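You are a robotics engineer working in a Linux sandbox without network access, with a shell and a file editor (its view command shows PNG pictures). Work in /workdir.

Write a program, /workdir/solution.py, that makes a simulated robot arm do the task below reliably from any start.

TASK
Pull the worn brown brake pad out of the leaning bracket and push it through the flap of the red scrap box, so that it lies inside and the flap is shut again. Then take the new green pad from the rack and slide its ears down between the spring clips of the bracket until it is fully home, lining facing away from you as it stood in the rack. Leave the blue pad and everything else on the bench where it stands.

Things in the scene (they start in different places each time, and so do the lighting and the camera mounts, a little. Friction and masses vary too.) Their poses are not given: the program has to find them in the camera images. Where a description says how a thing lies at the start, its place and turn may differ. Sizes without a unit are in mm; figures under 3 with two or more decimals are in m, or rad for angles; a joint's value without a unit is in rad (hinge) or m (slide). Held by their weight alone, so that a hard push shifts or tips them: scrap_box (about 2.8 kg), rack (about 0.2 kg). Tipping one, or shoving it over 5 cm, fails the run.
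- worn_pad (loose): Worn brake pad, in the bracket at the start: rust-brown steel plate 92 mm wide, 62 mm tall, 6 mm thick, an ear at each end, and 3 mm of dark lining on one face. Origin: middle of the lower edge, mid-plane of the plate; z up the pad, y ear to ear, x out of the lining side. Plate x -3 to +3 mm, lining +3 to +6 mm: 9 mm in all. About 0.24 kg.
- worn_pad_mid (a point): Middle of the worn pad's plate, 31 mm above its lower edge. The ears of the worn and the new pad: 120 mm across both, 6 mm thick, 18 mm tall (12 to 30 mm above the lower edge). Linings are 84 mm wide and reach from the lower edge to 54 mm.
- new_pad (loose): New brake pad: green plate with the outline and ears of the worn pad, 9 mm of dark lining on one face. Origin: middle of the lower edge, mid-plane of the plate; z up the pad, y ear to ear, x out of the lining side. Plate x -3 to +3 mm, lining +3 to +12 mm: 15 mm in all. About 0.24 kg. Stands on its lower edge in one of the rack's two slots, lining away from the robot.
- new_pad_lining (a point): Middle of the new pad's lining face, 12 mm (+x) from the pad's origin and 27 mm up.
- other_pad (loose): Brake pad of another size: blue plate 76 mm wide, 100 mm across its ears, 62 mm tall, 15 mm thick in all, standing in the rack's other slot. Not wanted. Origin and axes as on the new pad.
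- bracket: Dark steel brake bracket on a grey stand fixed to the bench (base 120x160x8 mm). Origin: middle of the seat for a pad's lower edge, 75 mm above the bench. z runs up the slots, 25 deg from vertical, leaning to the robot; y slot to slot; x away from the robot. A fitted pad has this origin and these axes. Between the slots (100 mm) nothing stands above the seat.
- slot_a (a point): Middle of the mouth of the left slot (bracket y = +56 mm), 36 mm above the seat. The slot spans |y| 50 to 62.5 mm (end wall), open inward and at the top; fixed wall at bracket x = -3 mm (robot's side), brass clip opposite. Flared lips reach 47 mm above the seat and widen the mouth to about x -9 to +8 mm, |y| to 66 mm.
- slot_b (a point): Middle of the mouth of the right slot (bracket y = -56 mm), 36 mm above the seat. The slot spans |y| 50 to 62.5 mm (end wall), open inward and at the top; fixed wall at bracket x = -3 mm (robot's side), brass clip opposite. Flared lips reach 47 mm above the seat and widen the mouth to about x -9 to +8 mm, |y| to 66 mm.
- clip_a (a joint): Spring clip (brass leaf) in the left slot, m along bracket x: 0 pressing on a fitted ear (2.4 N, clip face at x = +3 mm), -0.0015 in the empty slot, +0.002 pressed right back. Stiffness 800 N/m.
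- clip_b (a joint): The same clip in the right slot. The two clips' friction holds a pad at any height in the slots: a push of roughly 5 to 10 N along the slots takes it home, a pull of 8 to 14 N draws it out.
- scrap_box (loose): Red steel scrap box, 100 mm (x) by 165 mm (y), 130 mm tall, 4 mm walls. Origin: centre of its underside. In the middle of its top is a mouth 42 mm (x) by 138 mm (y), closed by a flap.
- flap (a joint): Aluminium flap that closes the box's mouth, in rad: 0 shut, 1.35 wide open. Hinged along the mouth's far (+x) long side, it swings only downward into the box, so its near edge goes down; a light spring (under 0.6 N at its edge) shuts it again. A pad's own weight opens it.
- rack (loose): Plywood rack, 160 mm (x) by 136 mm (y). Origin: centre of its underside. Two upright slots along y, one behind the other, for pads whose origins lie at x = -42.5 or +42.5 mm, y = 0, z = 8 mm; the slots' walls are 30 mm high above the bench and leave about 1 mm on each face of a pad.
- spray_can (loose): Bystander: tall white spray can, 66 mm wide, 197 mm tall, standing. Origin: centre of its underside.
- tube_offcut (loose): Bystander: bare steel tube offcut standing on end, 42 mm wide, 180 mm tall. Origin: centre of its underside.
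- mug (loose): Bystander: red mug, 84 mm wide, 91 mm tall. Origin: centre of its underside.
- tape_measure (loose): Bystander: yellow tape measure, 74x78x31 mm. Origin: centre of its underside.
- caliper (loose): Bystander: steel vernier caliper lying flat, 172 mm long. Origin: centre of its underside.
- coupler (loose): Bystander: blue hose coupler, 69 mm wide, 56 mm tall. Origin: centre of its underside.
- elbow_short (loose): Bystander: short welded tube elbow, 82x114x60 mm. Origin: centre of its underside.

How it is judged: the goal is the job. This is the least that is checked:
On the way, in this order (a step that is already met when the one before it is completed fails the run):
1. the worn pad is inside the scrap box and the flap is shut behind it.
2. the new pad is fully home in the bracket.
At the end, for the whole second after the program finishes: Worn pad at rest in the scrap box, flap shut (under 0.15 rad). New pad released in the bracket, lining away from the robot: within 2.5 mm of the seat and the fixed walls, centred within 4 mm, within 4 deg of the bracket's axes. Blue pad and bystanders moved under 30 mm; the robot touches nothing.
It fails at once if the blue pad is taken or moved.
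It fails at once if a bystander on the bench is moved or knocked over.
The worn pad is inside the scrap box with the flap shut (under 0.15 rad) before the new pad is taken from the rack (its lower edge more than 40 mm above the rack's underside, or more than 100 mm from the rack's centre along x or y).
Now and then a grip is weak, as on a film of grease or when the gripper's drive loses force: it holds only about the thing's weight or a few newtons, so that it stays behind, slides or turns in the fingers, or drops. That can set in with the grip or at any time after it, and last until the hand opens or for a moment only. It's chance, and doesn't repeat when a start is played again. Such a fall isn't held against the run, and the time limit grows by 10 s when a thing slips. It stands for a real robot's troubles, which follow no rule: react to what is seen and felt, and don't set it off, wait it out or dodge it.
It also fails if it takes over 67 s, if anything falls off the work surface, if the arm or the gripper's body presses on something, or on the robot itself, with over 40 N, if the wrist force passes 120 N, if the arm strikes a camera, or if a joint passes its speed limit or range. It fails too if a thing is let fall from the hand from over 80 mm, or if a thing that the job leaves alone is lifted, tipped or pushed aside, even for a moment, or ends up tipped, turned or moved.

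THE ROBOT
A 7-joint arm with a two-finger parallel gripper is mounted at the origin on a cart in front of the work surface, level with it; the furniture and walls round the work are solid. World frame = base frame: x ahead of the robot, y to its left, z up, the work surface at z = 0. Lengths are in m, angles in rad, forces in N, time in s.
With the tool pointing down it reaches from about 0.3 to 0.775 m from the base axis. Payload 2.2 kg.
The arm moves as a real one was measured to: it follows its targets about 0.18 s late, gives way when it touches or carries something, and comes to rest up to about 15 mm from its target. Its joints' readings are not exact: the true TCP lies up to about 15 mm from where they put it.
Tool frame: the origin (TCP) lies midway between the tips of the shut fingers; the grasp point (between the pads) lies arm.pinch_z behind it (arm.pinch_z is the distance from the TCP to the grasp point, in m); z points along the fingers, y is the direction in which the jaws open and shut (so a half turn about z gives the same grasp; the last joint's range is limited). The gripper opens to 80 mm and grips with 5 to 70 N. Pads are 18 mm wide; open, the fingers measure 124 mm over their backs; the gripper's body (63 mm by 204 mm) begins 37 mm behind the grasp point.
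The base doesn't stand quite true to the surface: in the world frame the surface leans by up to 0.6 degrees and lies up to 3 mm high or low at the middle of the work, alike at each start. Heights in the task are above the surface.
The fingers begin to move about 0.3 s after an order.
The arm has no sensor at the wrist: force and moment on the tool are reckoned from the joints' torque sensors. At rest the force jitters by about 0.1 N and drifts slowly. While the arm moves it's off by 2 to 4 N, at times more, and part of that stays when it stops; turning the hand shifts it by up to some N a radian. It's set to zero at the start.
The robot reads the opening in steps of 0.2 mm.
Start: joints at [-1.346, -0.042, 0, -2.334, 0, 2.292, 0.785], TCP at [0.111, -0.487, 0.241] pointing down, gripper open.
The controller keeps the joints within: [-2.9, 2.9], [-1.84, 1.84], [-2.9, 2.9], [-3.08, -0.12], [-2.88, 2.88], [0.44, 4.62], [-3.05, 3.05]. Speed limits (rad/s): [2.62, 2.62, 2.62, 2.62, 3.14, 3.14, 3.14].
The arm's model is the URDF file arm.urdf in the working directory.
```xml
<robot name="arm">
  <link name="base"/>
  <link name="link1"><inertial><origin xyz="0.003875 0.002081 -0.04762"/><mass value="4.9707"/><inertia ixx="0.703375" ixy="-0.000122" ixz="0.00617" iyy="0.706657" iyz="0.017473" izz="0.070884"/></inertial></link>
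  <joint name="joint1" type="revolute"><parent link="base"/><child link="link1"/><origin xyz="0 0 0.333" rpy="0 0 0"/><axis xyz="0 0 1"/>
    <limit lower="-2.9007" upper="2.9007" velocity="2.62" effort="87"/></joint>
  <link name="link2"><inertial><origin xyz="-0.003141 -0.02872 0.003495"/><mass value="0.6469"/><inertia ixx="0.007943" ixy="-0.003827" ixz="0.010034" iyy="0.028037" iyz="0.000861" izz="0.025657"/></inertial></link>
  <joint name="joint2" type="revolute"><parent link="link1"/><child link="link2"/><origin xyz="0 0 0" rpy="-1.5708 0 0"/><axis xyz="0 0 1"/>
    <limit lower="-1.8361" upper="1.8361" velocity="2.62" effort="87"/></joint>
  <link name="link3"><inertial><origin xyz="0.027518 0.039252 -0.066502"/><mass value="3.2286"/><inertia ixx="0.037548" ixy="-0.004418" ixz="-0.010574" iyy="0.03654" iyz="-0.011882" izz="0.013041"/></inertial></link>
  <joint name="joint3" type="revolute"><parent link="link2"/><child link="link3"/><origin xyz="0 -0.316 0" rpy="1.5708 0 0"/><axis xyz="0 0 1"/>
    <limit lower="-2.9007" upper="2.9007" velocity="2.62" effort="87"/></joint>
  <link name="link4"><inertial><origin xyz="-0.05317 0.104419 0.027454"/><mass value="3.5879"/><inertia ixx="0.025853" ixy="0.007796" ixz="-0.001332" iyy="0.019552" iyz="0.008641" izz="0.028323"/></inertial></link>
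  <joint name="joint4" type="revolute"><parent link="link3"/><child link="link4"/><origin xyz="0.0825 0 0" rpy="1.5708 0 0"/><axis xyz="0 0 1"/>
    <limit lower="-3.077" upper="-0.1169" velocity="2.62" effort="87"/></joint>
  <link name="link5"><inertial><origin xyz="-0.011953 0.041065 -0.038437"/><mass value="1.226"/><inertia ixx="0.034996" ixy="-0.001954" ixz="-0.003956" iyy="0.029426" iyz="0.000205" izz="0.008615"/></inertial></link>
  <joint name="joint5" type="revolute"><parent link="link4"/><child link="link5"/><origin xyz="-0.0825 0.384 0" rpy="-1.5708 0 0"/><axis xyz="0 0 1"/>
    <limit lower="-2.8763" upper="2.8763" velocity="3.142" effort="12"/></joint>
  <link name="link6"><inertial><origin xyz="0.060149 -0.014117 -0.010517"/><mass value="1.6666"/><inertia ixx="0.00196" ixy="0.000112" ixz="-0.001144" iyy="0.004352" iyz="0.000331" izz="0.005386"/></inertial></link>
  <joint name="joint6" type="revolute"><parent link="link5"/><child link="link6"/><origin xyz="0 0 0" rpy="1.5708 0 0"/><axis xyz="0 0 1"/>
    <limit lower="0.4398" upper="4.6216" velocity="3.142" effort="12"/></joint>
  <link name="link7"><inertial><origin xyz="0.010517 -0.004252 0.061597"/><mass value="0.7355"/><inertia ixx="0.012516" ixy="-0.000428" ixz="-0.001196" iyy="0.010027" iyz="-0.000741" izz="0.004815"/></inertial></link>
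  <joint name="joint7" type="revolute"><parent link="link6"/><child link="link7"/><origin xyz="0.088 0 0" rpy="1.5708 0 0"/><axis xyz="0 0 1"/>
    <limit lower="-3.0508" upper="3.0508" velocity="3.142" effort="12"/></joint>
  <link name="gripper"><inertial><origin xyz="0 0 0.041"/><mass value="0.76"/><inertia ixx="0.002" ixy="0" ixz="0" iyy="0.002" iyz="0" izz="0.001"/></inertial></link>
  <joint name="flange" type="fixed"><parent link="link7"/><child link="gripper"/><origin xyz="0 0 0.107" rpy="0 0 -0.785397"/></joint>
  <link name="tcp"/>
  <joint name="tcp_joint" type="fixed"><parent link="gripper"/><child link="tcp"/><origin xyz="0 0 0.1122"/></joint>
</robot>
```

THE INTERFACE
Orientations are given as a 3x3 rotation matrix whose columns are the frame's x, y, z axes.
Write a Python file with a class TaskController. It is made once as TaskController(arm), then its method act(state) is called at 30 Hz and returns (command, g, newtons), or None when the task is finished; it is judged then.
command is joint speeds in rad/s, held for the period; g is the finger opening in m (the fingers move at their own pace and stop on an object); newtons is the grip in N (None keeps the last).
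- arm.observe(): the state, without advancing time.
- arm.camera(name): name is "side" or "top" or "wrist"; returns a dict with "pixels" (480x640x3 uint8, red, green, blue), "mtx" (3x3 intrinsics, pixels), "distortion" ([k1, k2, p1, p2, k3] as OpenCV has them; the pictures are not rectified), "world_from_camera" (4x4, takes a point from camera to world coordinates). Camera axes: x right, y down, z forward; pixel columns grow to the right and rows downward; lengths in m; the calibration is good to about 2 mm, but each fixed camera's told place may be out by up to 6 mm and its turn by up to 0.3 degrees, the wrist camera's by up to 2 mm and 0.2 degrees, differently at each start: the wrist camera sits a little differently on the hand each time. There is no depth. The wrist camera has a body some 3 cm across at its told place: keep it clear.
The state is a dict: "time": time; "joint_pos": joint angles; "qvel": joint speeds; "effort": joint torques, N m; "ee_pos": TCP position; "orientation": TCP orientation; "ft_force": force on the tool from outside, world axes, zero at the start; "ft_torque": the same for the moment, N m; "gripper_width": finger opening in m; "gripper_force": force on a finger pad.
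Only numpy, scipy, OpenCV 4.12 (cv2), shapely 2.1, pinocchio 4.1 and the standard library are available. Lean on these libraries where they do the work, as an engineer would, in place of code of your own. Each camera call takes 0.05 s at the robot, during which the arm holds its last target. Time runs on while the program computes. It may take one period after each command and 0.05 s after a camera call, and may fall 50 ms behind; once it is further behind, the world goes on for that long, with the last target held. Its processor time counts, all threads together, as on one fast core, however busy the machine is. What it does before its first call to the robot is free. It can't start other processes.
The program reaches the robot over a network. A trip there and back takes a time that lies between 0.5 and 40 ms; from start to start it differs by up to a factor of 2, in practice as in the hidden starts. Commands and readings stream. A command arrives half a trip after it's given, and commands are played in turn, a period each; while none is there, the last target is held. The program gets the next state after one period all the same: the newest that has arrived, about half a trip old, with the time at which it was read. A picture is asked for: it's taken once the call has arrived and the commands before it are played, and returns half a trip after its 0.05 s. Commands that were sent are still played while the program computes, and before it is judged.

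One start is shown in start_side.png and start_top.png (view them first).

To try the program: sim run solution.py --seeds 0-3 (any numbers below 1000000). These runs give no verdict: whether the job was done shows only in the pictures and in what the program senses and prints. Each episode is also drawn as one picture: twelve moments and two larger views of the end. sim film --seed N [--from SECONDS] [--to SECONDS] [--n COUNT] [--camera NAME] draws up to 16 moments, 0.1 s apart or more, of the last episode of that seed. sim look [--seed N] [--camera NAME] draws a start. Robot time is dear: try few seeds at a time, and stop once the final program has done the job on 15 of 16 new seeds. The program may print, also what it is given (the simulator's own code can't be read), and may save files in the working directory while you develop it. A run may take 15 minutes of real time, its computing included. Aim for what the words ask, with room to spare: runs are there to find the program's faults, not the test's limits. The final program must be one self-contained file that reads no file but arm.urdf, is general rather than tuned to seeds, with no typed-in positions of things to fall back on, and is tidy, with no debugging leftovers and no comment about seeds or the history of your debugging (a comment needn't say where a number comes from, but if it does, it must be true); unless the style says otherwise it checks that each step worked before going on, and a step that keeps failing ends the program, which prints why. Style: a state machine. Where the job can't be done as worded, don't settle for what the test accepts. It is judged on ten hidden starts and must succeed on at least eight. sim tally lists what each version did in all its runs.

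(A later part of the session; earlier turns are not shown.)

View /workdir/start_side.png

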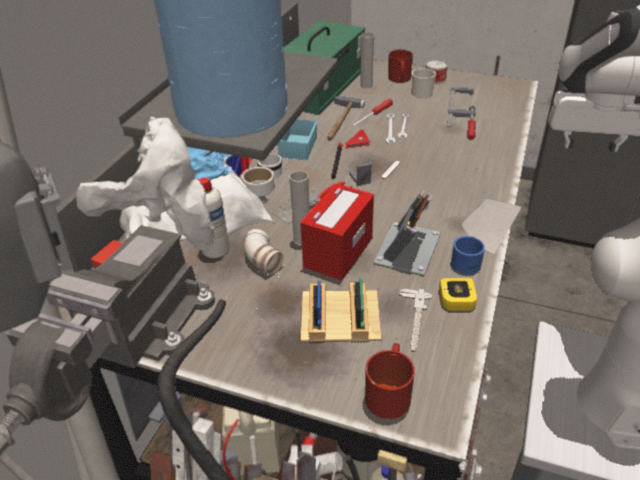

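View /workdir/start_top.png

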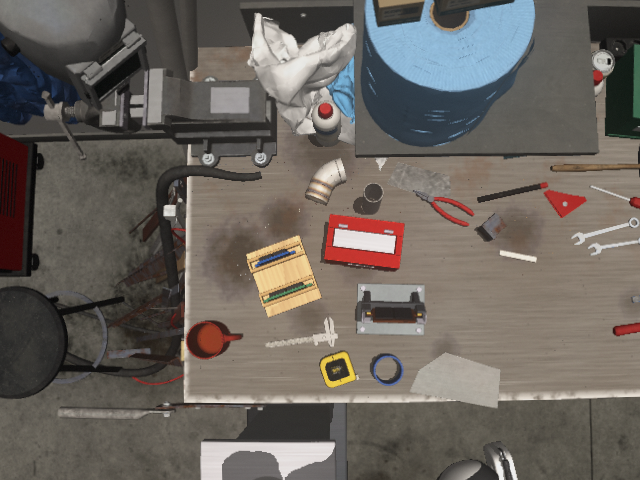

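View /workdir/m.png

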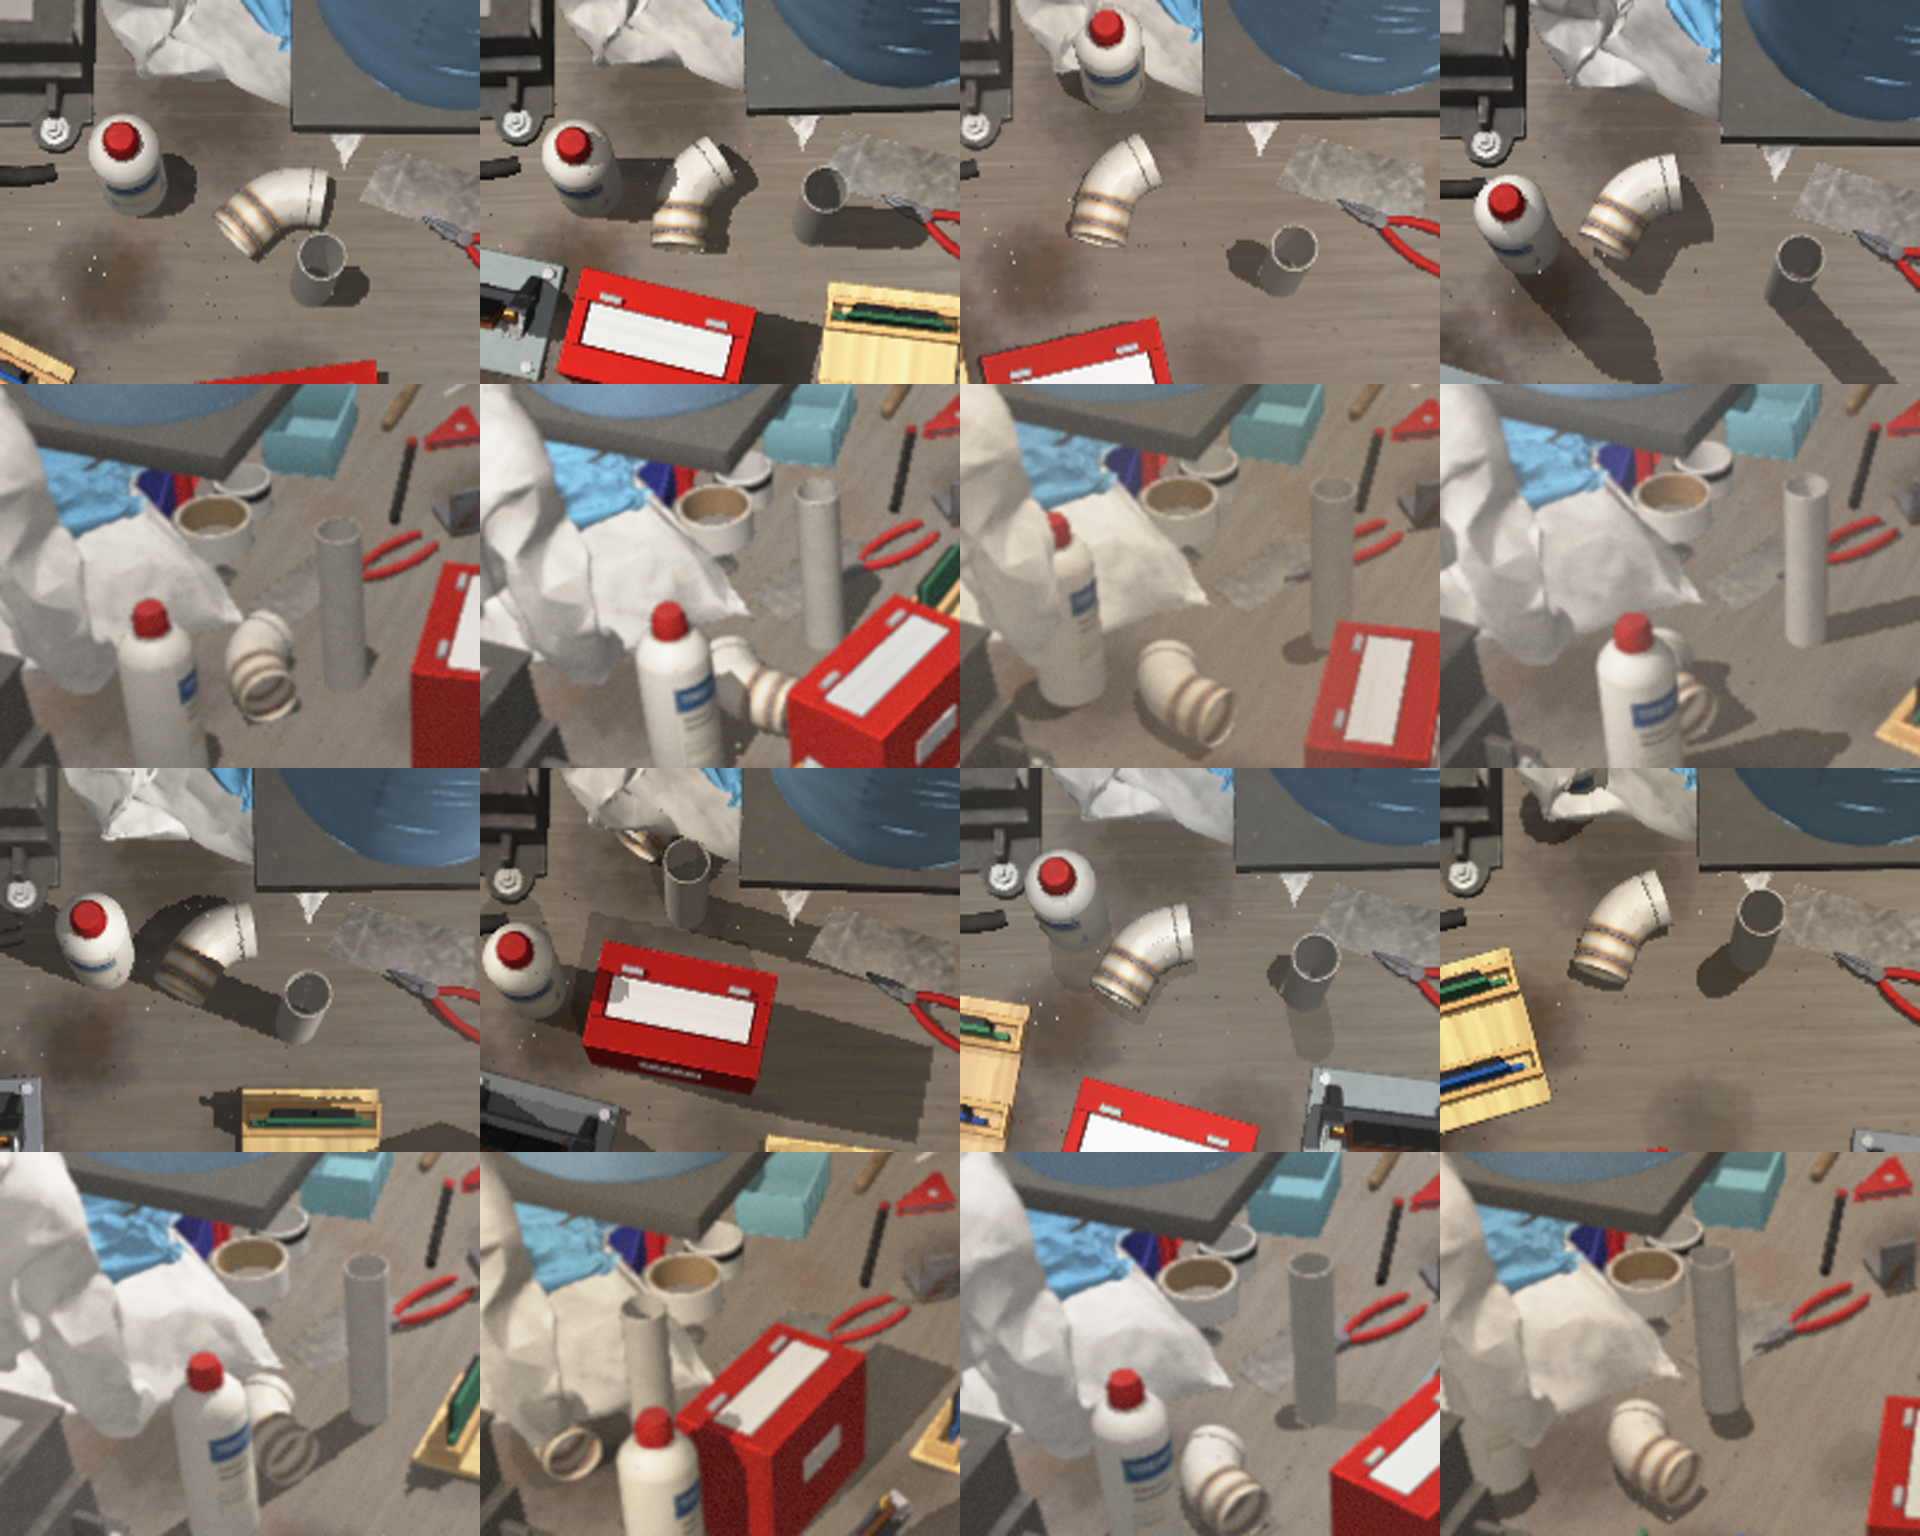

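```bash
cd /workdir; cat > obs.py <<'E'
def find_round(layers):
    g = np.arange(-26, 27) * CELL
    r = np.hypot(*np.meshgrid(g, g))
    s = 0
    for m, rings in layers:
        k = 0
        for w, r0, r1 in rings:
            b = ramp(r1 - r, -CELL / 2, CELL / 2) * ramp(r - r0, -CELL / 2, CELL / 2)
            k = k + w * b / b.sum()
        s = s + cv2.filter2D(m, -1, k.astype(np.float32))
    i, j = np.unravel_index(s.argmax(), s.shape)
    s2=s.copy();s2[max(i-12,0):i+12,max(j-12,0):j+12]=-9
    return float(s[i, j]), XS[i], YS[j], float(s2.max())
def find_tube(v):
    im = np.log(plan_view(v, .18).astype(np.float32).mean(-1) + 10)
    ridge = ramp(cv2.morphologyEx(im, cv2.MORPH_TOPHAT, cv2.getStructuringElement(cv2.MORPH_ELLIPSE, (5, 5))), .03, .2)
    return find_round([(ridge, [(1, .019, .021), (-.6, -1, .016), (-.4, .024, .028)])])
def find_can(v):
    im = plan_view(v, .19)
    return find_round([(red(im), [(1, -1, .011), (-1, .02, .03)]), (pale(im)*ramp(im[...,1].astype('f'),100,150), [(.5, .018, .028)])])
def find_mug(v):
    im = plan_view(v, .091);r,g,b=channels(im)
    return find_round([(ramp(r/g,1.6,2.2), [(.5, -1, .025),(.5, .025, .04), (-1, .046, .052)])])
E
cat > t2.py <<'E'
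exec(open('core.py').read());exec(open('obs.py').read())
import pickle
for s in range(24):
    v=View(pickle.load(open(f'd/start_{s}.pkl','rb'))['top'])
    o=[find_tube(v),find_can(v),find_mug(v)];r=[find_box(v),find_green(v),find_worn(v)]
    cl=[]
    for _,x,y,a in r[:2]:
        for (_,ox,oy,_),R in zip(o,(.021,.033,.042)):
            d=abs(rot('z',a).T@[ox-x,oy-y,0])[:2]-[.102,.0315];cl.append(int(1e3*(np.linalg.norm(np.maximum(d,0))+min(d.max(),0)-R)))
    print(s,np.round(o,2).tolist(),cl)
E
python3 t2.py
```

```text
0 [[0.81, 0.68, -0.24, 0.48], [1.46, 0.77, -0.07, 1.01], [0.87, 0.38, 0.08, 0.46]] [20, 144, 242, 265, 174, 3]
1 [[0.7, 0.74, -0.26, 0.52], [0.94, 0.52, -0.17, 0.94], [0.78, 0.4, 0.14, 0.49]] [195, 5, 178, 242, 130, 168]
2 [[0.48, 0.72, -0.28, 0.41], [1.39, 0.76, -0.06, 0.97], [0.81, 0.34, 0.12, 0.48]] [83, 55, 208, 23, 238, 417]
3 [[0.66, 0.7, -0.31, 0.56], [1.48, 0.73, -0.09, 1.01], [0.78, 0.34, 0.12, 0.49]] [132, 291, 395, 353, 137, 64]
4 [[0.64, 0.7, -0.31, 0.59], [1.48, 0.74, -0.05, 1.12], [0.86, 0.39, 0.11, 0.48]] [66, 278, 381, 90, 52, 245]
5 [[0.65, 0.69, -0.29, 0.58], [1.47, 0.75, -0.05, 1.01], [0.85, 0.34, 0.1, 0.47]] [300, 57, 129, 94, 35, 208]
6 [[0.64, 0.72, -0.29, 0.53], [1.42, 0.72, -0.05, 0.96], [0.81, 0.41, 0.08, 0.51]] [288, 62, -4, 82, 89, 204]
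7 [[0.61, 0.73, -0.25, 0.6], [1.45, 0.78, -0.08, 0.96], [0.9, 0.4, 0.07, 0.46]] [174, 334, 438, 265, 90, 112]
8 [[0.72, 0.72, -0.26, 0.55], [1.46, 0.78, -0.07, 1.1], [0.79, 0.32, 0.12, 0.48]] [189, 366, 478, -16, 100, 348]
9 [[0.64, 0.73, -0.29, 0.47], [1.48, 0.75, -0.07, 1.05], [0.85, 0.35, 0.09, 0.47]] [110, 37, 233, 314, 103, 81]
10 [[0.73, 0.67, -0.29, 0.31], [1.02, 0.86, -0.13, 1.01], [0.79, 0.41, 0.12, 0.49]] [162, 172, 162, 341, 211, 111]
11 [[0.56, 0.67, -0.29, 0.46], [1.44, 0.72, -0.03, 0.97], [0.82, 0.39, 0.12, 0.48]] [190, 430, 498, 49, 180, 259]
12 [[0.72, 0.74, -0.26, 0.56], [1.47, 0.76, -0.05, 1.05], [0.87, 0.32, 0.08, 0.47]] [15, 134, 272, 241, 74, 113]
13 [[0.69, 0.71, -0.28, 0.49], [1.41, 0.78, -0.06, 0.95], [0.76, 0.37, 0.09, 0.52]] [93, 122, 144, 285, 44, 161]
14 [[0.67, 0.68, -0.31, 0.52], [1.44, 0.75, -0.05, 1.06], [0.87, 0.38, 0.07, 0.46]] [156, 352, 404, 364, 101, 91]
15 [[0.66, 0.71, -0.27, 0.56], [1.38, 0.79, -0.07, 1.11], [0.72, 0.36, 0.11, 0.56]] [233, 423, 506, 146, 242, 271]
16 [[0.63, 0.71, -0.29, 0.5], [1.48, 0.76, -0.08, 1.03], [0.85, 0.34, 0.09, 0.47]] [93, 46, 253, 304, 77, 198]
17 [[0.66, 0.7, -0.27, 0.54], [1.4, 0.73, -0.05, 0.95], [0.74, 0.35, 0.13, 0.55]] [181, 354, 486, 66, 201, 262]
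18 [[0.65, 0.7, -0.26, 0.58], [1.44, 0.77, -0.06, 0.97], [0.77, 0.34, 0.13, 0.49]] [129, 309, 436, 59, 43, 242]
19 [[0.58, 0.71, -0.28, 0.58], [1.44, 0.75, -0.09, 0.97], [0.72, 0.34, 0.12, 0.5]] [157, 336, 503, 293, 106, 92]
20 [[0.8, 0.69, -0.27, 0.38], [1.34, 0.75, -0.08, 0.95], [0.82, 0.42, 0.09, 0.47]] [172, 352, 469, -19, 154, 298]
21 [[0.54, 0.72, -0.27, 0.45], [1.33, 0.78, -0.05, 1.06], [0.68, 0.38, 0.11, 0.51]] [277, 94, 60, 163, 181, 202]
22 [[0.72, 0.7, -0.29, 0.56], [1.48, 0.74, -0.06, 1.01], [0.77, 0.38, 0.12, 0.52]] [333, 106, 100, -6, 174, 267]
23 [[0.68, 0.81, -0.17, 0.49], [1.38, 0.72, -0.02, 0.89], [0.84, 0.39, 0.1, 0.52]] [1, 85, 250, 255, 275, 323]
```

```bash
cd /workdir; cat > t3.py <<'E'
exec(open('core.py').read());exec(open('mot.py').read())
import itertools,collections
from plot import plot
k=Kin();P=np.load('armp.npy')
KQ=np.array([40,35,70,20,35,27,15.]);KX=np.array([330.]*3+[14]*3);FR=np.array([.7,1.1,.8,.9,1,.65,.65])
class Sim:
    def __init__(s,q,delay,rng):
        s.q=q.copy();s.v=np.zeros(7);s.c=collections.deque([q.copy()]*int(delay*120),maxlen=int(delay*120));s.qc=q.copy()
        s.fr=P[14:21]*rng.uniform(.75,1.25,7);s.b=rng.normal(0,1,7)*[.1,.5,.1,.3,.1,.1,.02]
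    def step(s,v):
        p=P;h=1/120;J=k.jac(s.q);M=pin.crba(k.model,k.data,s.q);M=np.triu(M)+np.triu(M,1).T+np.eye(7)*p[26]
        K=J.T*np.r_[[p[21]]*3,[p[22]]*3]@J+np.diag(p[:7]);B=J.T*np.r_[[p[23]]*3,[p[24]]*3]@J+np.diag(p[7:14])
        for i in range(4):
            s.qc=s.qc+v*h;s.c.append(s.qc);b=M@s.v+h*(K@(s.c[0]-s.q)+s.b);A=M+h*B;w=s.v
            for _ in range(8): w=np.linalg.solve(A+h*np.diag(s.fr/np.maximum(abs(w),1e-4)),b)
            s.v=w;s.q=s.q+h*w
hand=np.array([[0,1,0],[1,0,0],[0,0,-1.]]).T
def trial(KP,KI,C,FF,delay,seed,LAG=3,pl=False):
    rng=np.random.default_rng(seed)
    q=k.ik(pose(hand,(.5,-.3,.3)),np.array([-.5,0,0,-2,0,2,-.8]),50);S=Sim(q,delay,rng);qc=q.copy();hist=collections.deque([q]*(LAG+1),maxlen=LAG+1);bias=np.zeros(7);E=[];ends=[];mid=[]
    B=pose(rot('z',.2)@rot('y',-LEAN),(.55,.05,.075))
    for T,dur in[(B@pose(hand,(-.05,0,.17)),1.8),(B@pose(hand,(0,0,.085)),.9),(B@pose(hand,(0,0,.045)),.8),(B@pose(hand,(0,0,.15)),.8),(pose(hand,(.45,-.4,.22)),1.8),(pose(hand,(.45,-.4,.12)),1.2)]:
        A=k.fk(q);w=pin.log3(T[:3,:3]@A[:3,:3].T);n=int(dur/DT)
        for i in range(1,n+13):
            t=min(i/n,1);u=t**3*(10-15*t+6*t*t)
            qn=k.ik(pose(pin.exp3(w*u)@A[:3,:3],A[:3,3]+u*(T[:3,3]-A[:3,3])),q);qd=(qn-q)/DT;q=qn;hist.append(q)
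            e=hist[0]-S.q;J=k.jac(q);K=J.T*KX@J+np.diag(KQ)
            bias=np.clip(bias+KI*DT*K@np.clip(e,-.005,.005)/(1+(abs(qd).max()/.3)**2),-2*FR,2*FR)
            tgt=q+.12*qd+KP*e+np.linalg.solve(K,bias+FF*FR*np.tanh((qd+C*e)/.02))
            v=np.clip((tgt-qc)/DT,-2.2,2.2);qc=qc+v*DT;S.step(v)
            x=J@e;E.append(x)
            if dur<1.3:mid.append(np.linalg.norm(x[:3]-T[:3,2]*(x[:3]@T[:3,2])))
        ends.append([np.linalg.norm(x[:3])*1e3,np.degrees(np.linalg.norm(x[3:])),np.linalg.norm(J@S.v)*1e3])
    E=np.array(E)
    if pl: plot([('p',np.arange(len(E))*DT,E[:,:3].T*1e3),('r',np.arange(len(E))*DT,np.degrees(E[:,3:].T))],'m.png',H=300)
    return np.r_[np.max(ends,0),max(mid)*1e3]
for KP,KI,C,FF in itertools.product((.5,1.,1.5),(2,5),(0,3,6),(.8,)):
    print(KP,KI,C,FF,np.round([trial(KP,KI,C,FF,d,i) for i,d in enumerate((.04,.06,.09))],1).tolist())
E
OMP_NUM_THREADS=1 python3 t3.py
python3 - <<'E'
import os;os.chdir('/workdir')
from core import *
import pickle
d=pickle.load(open('d/start_0.pkl','rb'))
from scipy.optimize import least_squares
a,b=View(d['top']),View(d['side'])
print(least_squares(lambda p:np.r_[a.project(p)-(361.7,153.3),b.project(p)-(256.7,162.5)],[.8,-.2,.2]))
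log,sh=pickle.load(open('d/p1_530.pkl','rb'))
cv2.imwrite('m.png',np.hstack([cv2.resize(sh[n]['pixels'][80:480,200:380,::-1],None,fx=3,fy=3,interpolation=2) for n in('b2','b3','g1')]))
E
```

View /workdir/m.png

```text
0.5 2 0 0.8 [[4.3, 0.7, 20.8, 4.3], [6.6, 0.4, 14.4, 7.1], [5.3, 0.8, 21.9, 7.5]]
0.5 2 3 0.8 [[2.3, 0.5, 11.6, 3.7], [3.3, 0.4, 35.1, 6.5], [3.9, 0.5, 33.5, 7.2]]
0.5 2 6 0.8 [[1.5, 0.4, 13.0, 3.5], [3.1, 0.3, 35.5, 6.2], [4.0, 0.4, 22.7, 7.1]]
0.5 5 0 0.8 [[4.4, 0.6, 19.9, 4.6], [7.3, 0.5, 17.1, 6.1], [6.4, 1.0, 44.2, 6.7]]
0.5 5 3 0.8 [[2.7, 0.6, 18.8, 4.1], [3.6, 0.6, 33.5, 5.3], [4.7, 0.5, 46.9, 6.1]]
0.5 5 6 0.8 [[1.9, 0.4, 23.3, 4.0], [3.3, 0.5, 33.4, 5.3], [3.9, 0.3, 29.3, 6.9]]
1.0 2 0 0.8 [[2.2, 0.6, 19.3, 3.7], [4.0, 0.4, 59.8, 5.3], [6.3, 0.7, 110.5, 7.1]]
1.0 2 3 0.8 [[1.7, 0.5, 49.9, 2.8], [3.5, 0.4, 67.2, 5.0], [10.2, 0.7, 114.8, 7.5]]
1.0 2 6 0.8 [[1.3, 0.3, 55.1, 2.9], [3.3, 0.3, 64.9, 5.2], [10.1, 0.7, 119.0, 7.4]]
1.0 5 0 0.8 [[2.5, 0.5, 17.8, 3.8], [3.9, 0.5, 61.3, 6.0], [5.7, 0.5, 113.9, 7.5]]
1.0 5 3 0.8 [[1.7, 0.3, 52.9, 3.2], [3.1, 0.4, 74.1, 4.5], [10.1, 0.7, 101.8, 7.6]]
1.0 5 6 0.8 [[1.7, 0.2, 53.6, 3.1], [3.0, 0.4, 73.0, 4.6], [10.1, 0.7, 109.5, 7.3]]
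1.5 2 0 0.8 [[1.6, 0.4, 3.7, 3.9], [2.9, 0.3, 75.8, 5.8], [9.3, 0.7, 223.8, 9.0]]
1.5 2 3 0.8 [[1.6, 0.4, 44.2, 2.6], [2.4, 0.3, 84.1, 5.0], [10.6, 0.9, 333.7, 7.9]]
1.5 2 6 0.8 [[1.6, 0.3, 37.4, 2.9], [2.5, 0.2, 83.6, 5.0], [10.7, 1.0, 340.9, 8.3]]
1.5 5 0 0.8 [[2.0, 0.4, 8.3, 3.7], [2.4, 0.5, 74.5, 6.2], [9.7, 0.7, 223.8, 8.9]]
1.5 5 3 0.8 [[1.9, 0.2, 38.4, 2.8], [2.8, 0.3, 87.5, 4.5], [10.8, 1.0, 320.2, 8.1]]
1.5 5 6 0.8 [[1.8, 0.2, 31.0, 2.8], [3.0, 0.3, 86.6, 4.5], [10.8, 1.0, 340.3, 8.4]]
     message: Both `ftol` and `xtol` termination conditions are satisfied.
     success: True
      status: 4
         fun: [ 1.075e+00  3.097e+00 -3.430e+00 -5.598e-01]
           x: [ 7.683e-01 -2.170e-01  2.348e-01]
        cost: 11.414032465244727
         jac: [[-1.481e+00 -4.970e+02  2.028e+01]
               [-4.852e+02 -1.652e+00 -1.213e+02]
               [-4.253e+02 -1.964e+02 -3.851e+01]
               [-8.143e+01  2.398e+02 -3.960e+02]]
        grad: [-3.078e-06  7.177e-06 -1.064e-05]
  optimality: 1.0642377702652084e-05
 active_mask: [ 0.000e+00  0.000e+00  0.000e+00]
        nfev: 5
        njev: 5
```

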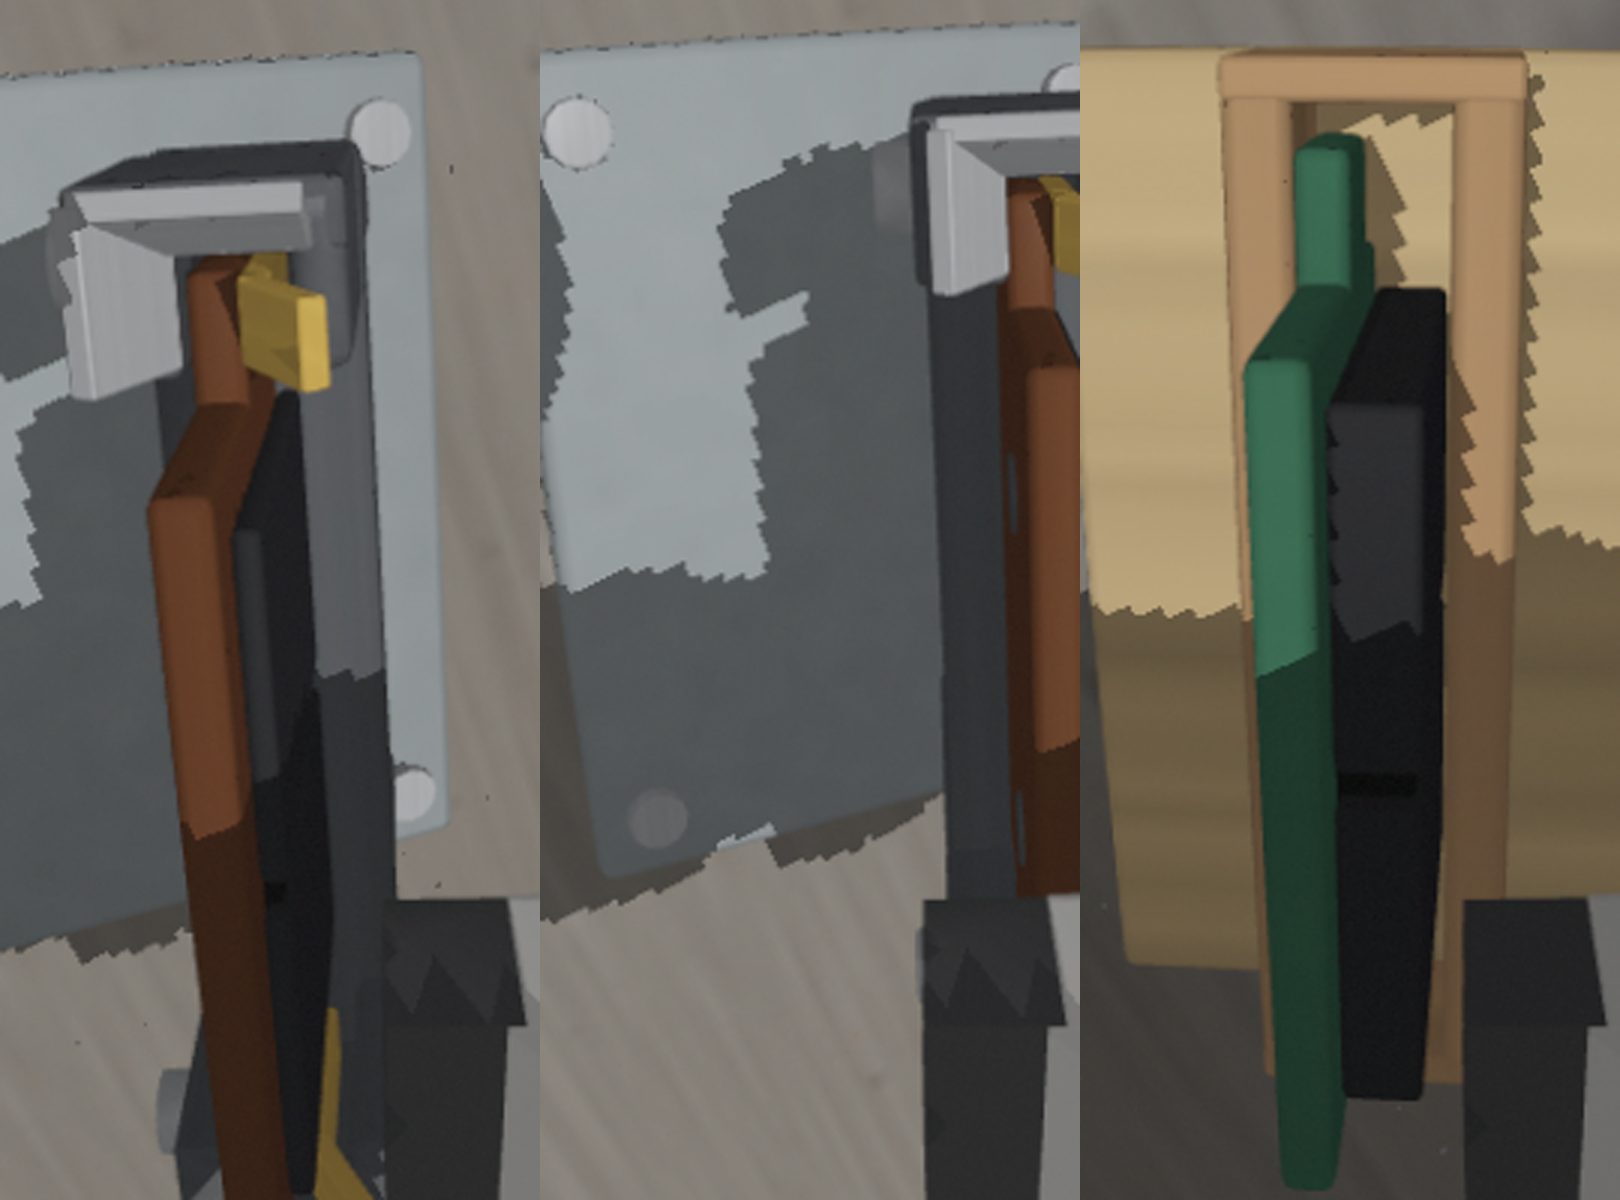

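```bash
cd /workdir; python3 - <<'E'
s=open('t3.py').read()
s=s[:s.index('for KP,KI,C,FF in')]
s=s.replace('def trial(KP,KI,C,FF,delay,seed,LAG=3,pl=False):','def trial(KP,KI,C,FF,LEAD,AM,KD,LAG,delay,seed,pl=False):\n    qd0=np.zeros(7);e0=np.zeros(7)')
s=s.replace('[q]*(LAG+1),maxlen=LAG+1','[q]*8,maxlen=8')
s=s.replace('e=hist[0]-S.q;','li=int(LAG);e=hist[-1-li]*(1-LAG+li)+hist[-2-li]*(LAG-li)-S.q;M=pin.crba(k.model,k.data,q);M=np.triu(M)+np.triu(M,1).T+.1*np.eye(7);acc=(qd-qd0)/DT;qd0=qd;de=(e-e0)/DT;e0=e;')
s=s.replace('q+.12*qd+KP*e+np.linalg.solve(K,bias+','q+LEAD*qd+KP*e+KD*de+np.linalg.solve(K,AM*M@acc+bias+')
s=s.replace('n+13','n+14')
s+='''
from scipy.optimize import minimize
x0=np.array([.5,3,3,.8,.11,.8,.03,2.5])
def f(x):
    r=np.array([trial(*(x0*np.exp(x)),d,i) for i,d in enumerate((.045,.06,.08,.06))]);return (r@[1,1,.05,.5]).mean()
rng=np.random.default_rng(0);m=np.zeros(8);sg=np.full(8,.35);sg[[4,7]]=.15
from multiprocessing import Pool
with Pool(4) as p:
  for it in range(12):
    X=m+sg*rng.normal(size=(32,8));c=np.array(p.map(f,X));b=X[np.argsort(c)[:8]];m=b.mean(0);sg=.5*sg+.6*b.std(0)
    print(c.min().round(2),(x0*np.exp(m)).round(3))
print(np.round([trial(*(x0*np.exp(m)),d,i+5,True) for i,d in enumerate((.04,.09,.06))],1))
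'''
open('t4.py','w').write(s)
E
time OMP_NUM_THREADS=1 python3 t4.py
```

```text
4.18 [0.537 2.981 2.726 0.96  0.116 0.828 0.033 2.534]
4.04 [0.723 2.465 2.282 1.028 0.122 0.781 0.032 2.565]
3.5 [0.853 2.058 1.926 1.085 0.119 0.835 0.035 2.399]
3.49 [0.884 1.555 1.899 1.074 0.118 0.836 0.044 2.256]
3.04 [1.085 1.212 1.669 1.142 0.12  0.857 0.041 2.87 ]
2.72 [1.256 1.166 1.565 1.062 0.128 0.833 0.038 2.787]
2.94 [1.442 1.166 1.285 1.032 0.12  0.829 0.042 2.807]
2.89 [1.457 1.076 1.275 1.106 0.127 0.822 0.043 3.054]
2.82 [1.464 0.974 1.244 1.105 0.128 0.797 0.043 3.1  ]
2.83 [1.601 0.858 1.206 1.073 0.126 0.852 0.044 2.8  ]
2.73 [1.591 0.808 1.36  1.043 0.123 0.849 0.039 2.824]
2.7 [1.579 0.83  1.217 1.1   0.12  0.858 0.039 2.863]
[[0.9 0.1 0.1 3. ]
 [1.5 0.4 9.2 3.6]
 [0.9 0.1 0.1 2.5]]

real	0m52.802s
user	3m25.606s
sys	0m0.156s
```

```bash
cd /workdir; cat > fit.py <<'E'
def block(x0, x1, y0, y1, z0, z1):
    """A box from its bounds in mm, as (pose of its centre, half sizes) in m."""
    lo, hi = np.array([x0, y0, z0]) * 1e-3, np.array([x1, y1, z1]) * 1e-3
    return pose(p=(lo + hi) / 2), (hi - lo) / 2

def placed(T, blocks):
    return [(T @ C, h) for C, h in blocks]

def first_hit(origin, rays, blocks):
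    """Distance along each ray to the nearest of the blocks (inf if it misses them all)."""
    best = np.full(len(rays), np.inf)
    for C, h in blocks:
        o, d = (origin - C[:3, 3]) @ C[:3, :3], rays @ C[:3, :3] + 1e-12
        a, b = (-h - o) / d, (h - o) / d
        near, far = np.minimum(a, b).max(1), np.maximum(a, b).min(1)
        best = np.where((near < far) & (near > 0), np.minimum(best, near), best)
    return best

class Shape:
    def __init__(self, painted, plain, colour, contrast, step):
        self.painted, self.plain, self.colour = painted, plain, colour
        self.contrast = np.array(contrast, np.float32)
        points, tangents = [], []
        for C, h in painted + plain:
            for axis in range(3):
                n = max(int(2 * h[axis] / step), 4)
                for signs in ((1, 1), (1, -1), (-1, 1), (-1, -1)):
                    P = np.tile(np.insert(signs, axis, 0) * h, (n, 1))
                    P[:, axis] = np.linspace(-h[axis] + .001, h[axis] - .001, n)
                    points.append(apply(C, P)); tangents.append(np.tile(C[:3, axis], (n, 1)))
        self.points, self.tangents = np.vstack(points), np.vstack(tangents)
        self.centre = painted[0][0]

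    def outline(self, view, T, screens):
        P, t = apply(T, self.points), self.tangents @ T[:3, :3].T
        eye = view.T[:3, 3]
        rays = P - eye
        side = np.cross(rays, t); side /= np.linalg.norm(side, axis=1, keepdims=True) + 1e-12
        painted, plain = placed(T, self.painted), placed(T, self.plain)
        shows, ok = [], np.ones(len(P), bool)
        gap = .002 * np.linalg.norm(rays, axis=1, keepdims=True)
        for s in (gap, -gap, 4*gap, -4*gap):
            a, b, c = (first_hit(eye, rays + s * side, blocks) for blocks in (painted, plain, screens))
            shows.append(a < b)
            ok &= c > np.minimum(np.minimum(a, b), 1.0)
        ok &= (shows[0] != shows[1]) & (shows[0] == shows[2]) & (shows[1] == shows[3])
        ok &= first_hit(eye, rays, painted + plain) > .97
        ok &= rays @ view.T[:3, 2] > .02
        P, t, out = P[ok], t[ok], (side * np.where(shows[0], -1, 1)[:, None])[ok]
        uv = view.project(P)
        along = view.project(P + 1e-3 * t) - uv
        n = along[:, ::-1] * (1, -1); n /= np.linalg.norm(n, axis=1, keepdims=True) + 1e-12
        n *= np.sign(((view.project(P + 1e-3 * out) - uv) * n).sum(1))[:, None]
        ok = ((uv > 6) & (uv < (634, 474))).all(1)
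        return P[ok], uv[ok], n[ok]

def sample(image, uv):
    uv = uv.astype(np.float32)
    return cv2.remap(image, uv[..., 0], uv[..., 1], cv2.INTER_LINEAR, borderMode=cv2.BORDER_REPLICATE)

def moved(T, centre, d):
    return T @ centre @ pose(pin.exp3(d[3:]), d[:3]) @ inv(centre)

def fit(shape, view, T0, sigma, fixtures=(), search=0):
    sigma = np.r_[np.array(sigma[:3]) * 1e-3, np.radians(sigma[3:])]
    member = shape.colour(view.rgb)
    level = view.rgb.astype(np.float32) @ shape.contrast
    screens = lambda T: placed(T, fixtures) + view.screens
    d = np.zeros(6)
    def jacobian(P, T):
        F = T @ shape.centre; L = apply(inv(F), P); uv = view.project(P)
        return np.stack([view.project(apply(moved(F, np.eye(4), 1e-5 * e), L)) - uv for e in np.eye(6)], -1) / 1e-5
    if search:
        P, uv, n = shape.outline(view, T0, screens(T0))
        if len(P) < 20: return T0, 0.
        g = np.arange(-search, search + 1, 3.)
        offsets = np.stack(np.meshgrid(g, g), -1).reshape(-1, 1, 2)
        soft = cv2.GaussianBlur(member, (0, 0), 2)
        score = (sample(soft, offsets + (uv - 4 * n)[::2]) - sample(soft, offsets + (uv + 4 * n)[::2])).mean(1)
        J = jacobian(P, T0).reshape(-1, 6) * sigma
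        d = sigma * np.linalg.solve(J.T @ J / len(P) + np.eye(6), J.T @ np.tile(offsets[score.argmax(), 0], len(P)) / len(P))
    for reach in (14, 10, 7, 5, 3, 3):
        T = moved(T0, shape.centre, d)
        P, uv, n = shape.outline(view, T, screens(T))
        if len(P) < 20: return T0, 0.
        s = np.arange(-reach - 2.5, reach + 2.6, .5)
        line = uv[:, None] + s[:, None] * n[:, None]
        m, l = sample(member, line), sample(level, line)
        step = np.clip(m[:, :-10] - m[:, 10:], 0, 1)
        edge = (l[:, 4:-6] - l[:, 6:-4]).clip(0) * ramp(step, .2, .6)
        s = s[5:-5]
        k = (np.sqrt(edge) * np.exp(-.5 * (s / reach) ** 2)).argmax(1)
        near = edge * (abs(s - s[k, None]) <= 1) + 1e-9
        offset = (near * s).sum(1) / near.sum(1)
        found = edge[np.arange(len(k)), k] > 1.5
        J = np.einsum("ni,nij->nj", n, jacobian(P, T)) * sigma
        x = np.zeros(6)
        for _ in range(4):
            w = found / (1 + ((offset - J @ x) / (.25 * reach)) ** 2) / 8
            x = np.linalg.solve((J.T * w) @ J + np.eye(6), (J.T * w) @ offset - d / sigma)
        d = d + x * sigma
    good = found & (abs(offset - J @ x) < 1.5)
    view.dbg = (uv, n, offset, good, np.sqrt(np.diag(inv((J.T * w) @ J + np.eye(6)))) * sigma)
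    return moved(T0, shape.centre, d), float(good.mean())

PLATE = [block(-2.9, 2.9, -45.8, 45.8, 0.2, 61.8), block(-2.9, 2.9, -59.8, 59.8, 12.2, 29.8)]
WORN = Shape(PLATE, [block(2.9, 6, -42, 42, 0, 54)], brown, (1, -1.1, 0), .002)
NEW = Shape(PLATE, [block(2.9, 12, -42, 42, 0, 54)], green, (-1, 1, 0), .002)
BOX = Shape([block(-49.7, 49.7, -82.2, 82.2, 0, 129.7)], [], red, (1, -1.1, 0), .004)
SLOTS = [b for y0, y1 in ((48, 72), (-72, -48)) for b in (block(-12, -3.5, y0, y1, 0, 49), block(3.5, 12, y0, y1, 0, 49))] + \
    [block(-12, 12, 62, 72, 0, 49), block(-12, 12, -72, -62, 0, 49), block(-14, 20, -72, 72, -15, 0)]
RACK = [block(-11, -3.5, -68, 68, -8, 23), block(12.5, 20, -68, 68, -8, 23), block(-11, 20, 62, 68, -8, 23), block(-11, 20, -68, -62, -8, 23), block(-20,20,-68,68,-8,1)]
def fingers(width):
    w = width * 500
    return [block(-12, 12, w - 1, w + 17, -25, 2), block(-14, 14, w - 1, w + 32, -60, -14),
            block(-12, 12, -w - 17, -w + 1, -25, 2), block(-14, 14, -w - 32, -w + 1, -60, -14)]
E
cat > t5.py <<'E'
exec(open('core.py').read());exec(open('fit.py').read())
import pickle,time
np.set_printoptions(precision=1,suppress=True,linewidth=150)
def draw(v):
    im=v.rgb[...,::-1].copy()
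    for p,n,o,g in zip(*v.dbg[:4]): cv2.circle(im,tuple(np.round(p).astype(int).tolist()),1,(0,255,255) if g else(255,0,255),-1)
    return im
ims=[]
for key in(466,530):
    log,sh=pickle.load(open(f'd/p1_{key}.pkl','rb'))
    for n in 'b0 b1 b2 b3 x0 g0 g1'.split():
        v=View(sh[n]);st=sh[n]['st'];v.screens=placed(pose(st['orientation'],st['ee_pos']),fingers(st['gripper_width']))
        T0=sh[n[0].upper()]
        S,F={'b':(WORN,SLOTS),'g':(NEW,RACK),'x':(BOX,[])}[n[0]]
        if n[0]=='x':T0=T0@shift(z=-.13)
        t=time.process_time();T,q=fit(S,v,T0,(10,10,8,.7,.7,4),F,60);t=time.process_time()-t
        D=inv(T0@shift(z=.05))@T@shift(z=.05);print(n,D[:3,3]*1e3,np.degrees(pin.log3(D[:3,:3])),round(q,2),len(v.dbg[0]),v.dbg[4]*1e3,round(t,3));ims.append(draw(v)[:,140:440])
cv2.imwrite('m.png',np.vstack([np.hstack(ims[:7]),np.hstack(ims[7:])]))
E
OMP_NUM_THREADS=1 python3 t5.py
```

View /workdir/m.png

```text
b0 [10.5  5.5  1.6] [0.  0.3 0.3] 0.85 194 [ 0.3  1.2  2.6 12.1 10.6  4.4] 0.065
b1 [9.1 6.7 2.1] [-0.   0.1  0.5] 0.79 192 [ 0.3  1.1  1.7 12.  10.9  3.5] 0.062
b2 [7.9 7.2 2.4] [-0.  -0.2  0.5] 0.66 150 [ 0.3  0.7  0.9 11.6 10.4  3.9] 0.063
b3 [ 9.1  8.2 -1.6] [ 0.  -0.6  0.3] 0.96 109 [ 0.6  0.8  4.8 11.2  6.9  5.3] 0.06
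x0 [-1.4 -7.9  6.9] [-1.  -0.1 -0.4] 0.98 117 [ 0.7  0.5  0.6  7.8 11.4  3.8] 0.028
g0 [ 7.5 -1.2  4.6] [-0.2 -0.2  0.8] 0.82 170 [ 0.2  0.6  1.4 11.3  7.2  3.9] 0.058
g1 [ 6.3 -3.2  0.3] [-0.2 -0.4  0.7] 0.8 162 [ 0.3  0.6  1.4 10.8  7.4  4.3] 0.058
b0 [  1.7 -14.    5.9] [ 0.  -0.3  1.8] 0.92 130 [ 0.5  1.6  2.8 12.1 11.1  5.6] 0.062
b1 [  2.1 -12.2   6.5] [ 0.1 -0.2  1.8] 0.88 134 [ 0.4  1.   1.5 11.7 10.2  4.4] 0.062
b2 [  2.4 -11.1   7.5] [ 0.  -0.1  1.9] 0.89 106 [ 0.5  1.1  3.  11.8 10.6  4.7] 0.063
b3 [  1.8 -12.2   3.6] [0.  0.2 2.1] 0.95 82 [ 0.5  1.8  6.6 12.   7.3  7.5] 0.062
x0 [  0.7 -15.9   5.8] [-1.4  0.   0.4] 1.0 180 [ 0.6  0.2  0.5  3.7 10.8  2.8] 0.027
g0 [ 5.8 -3.6  4.2] [-0.  -0.7  0. ] 0.83 168 [ 0.3  0.6  1.4 11.2  7.3  4.2] 0.058
g1 [ 5.  -2.1  8.1] [ 0.  -0.5  0.2] 0.81 157 [ 0.3  0.5  2.4 10.1  7.   3.4] 0.06
```

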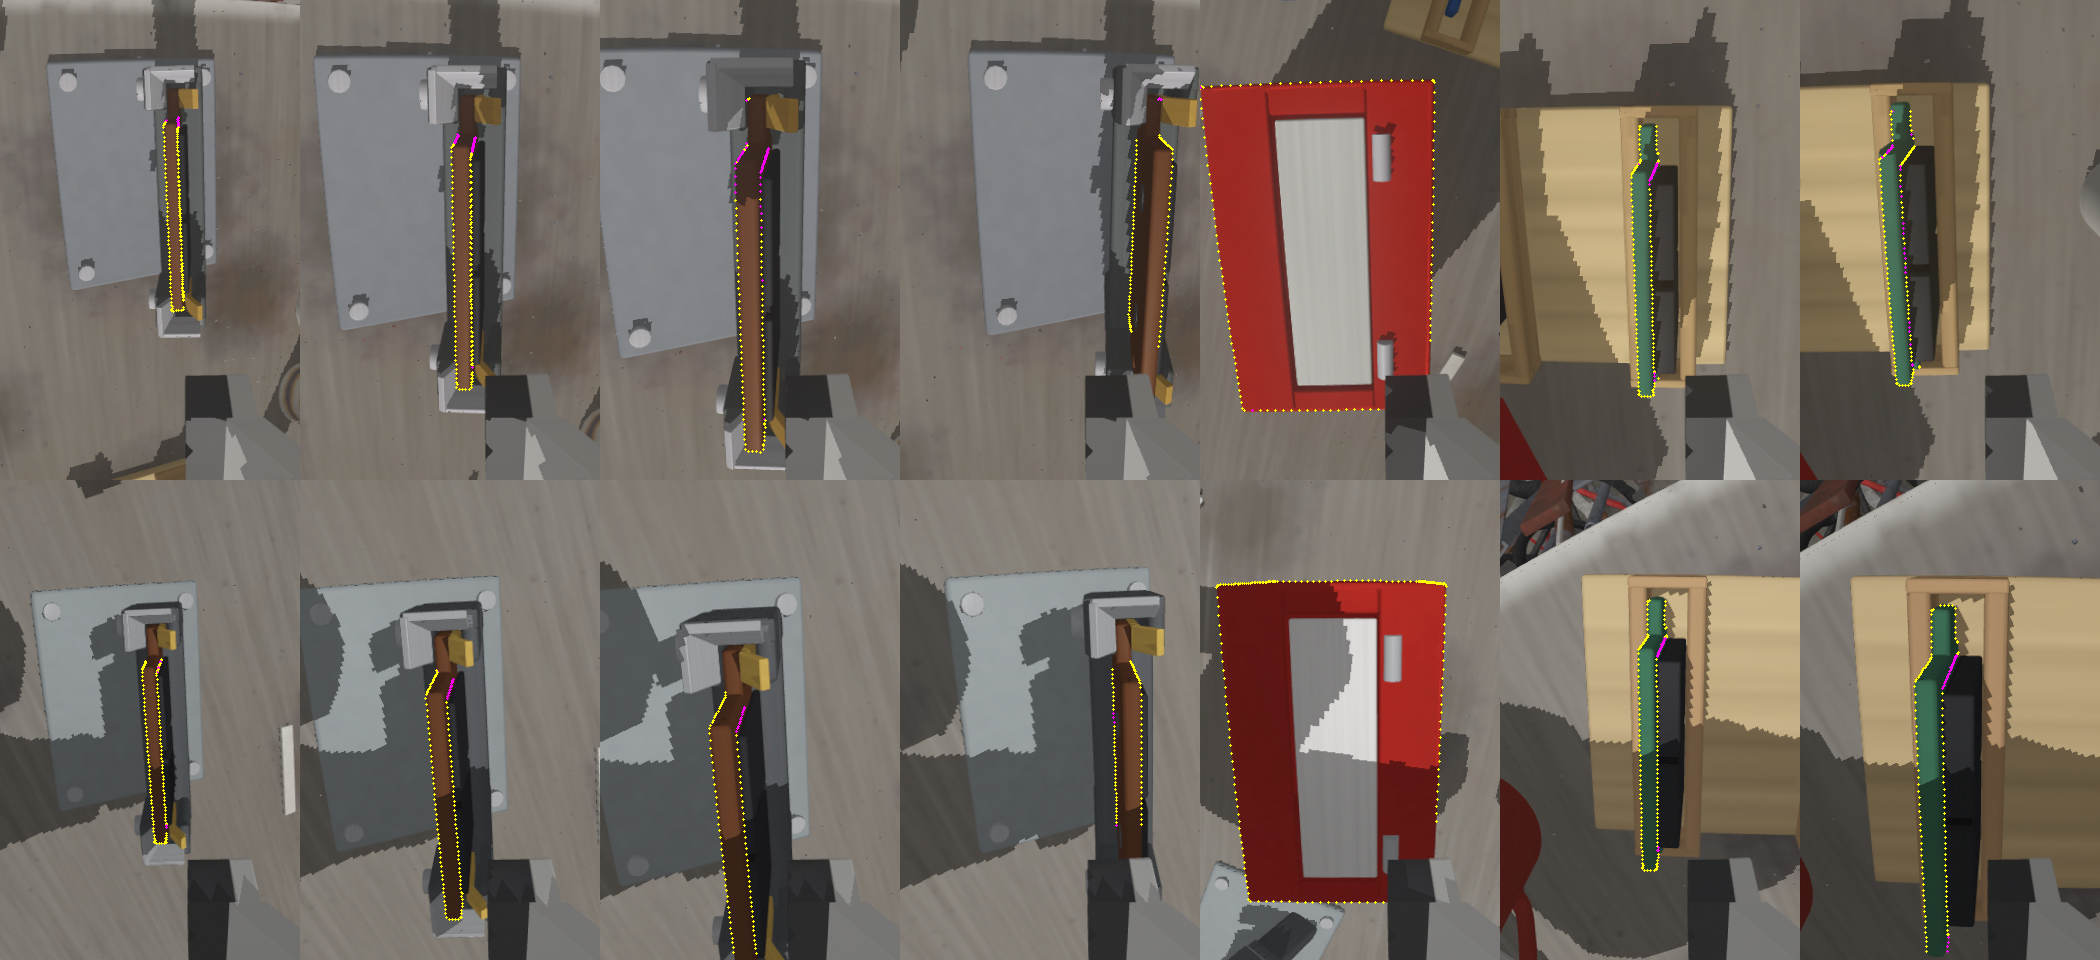

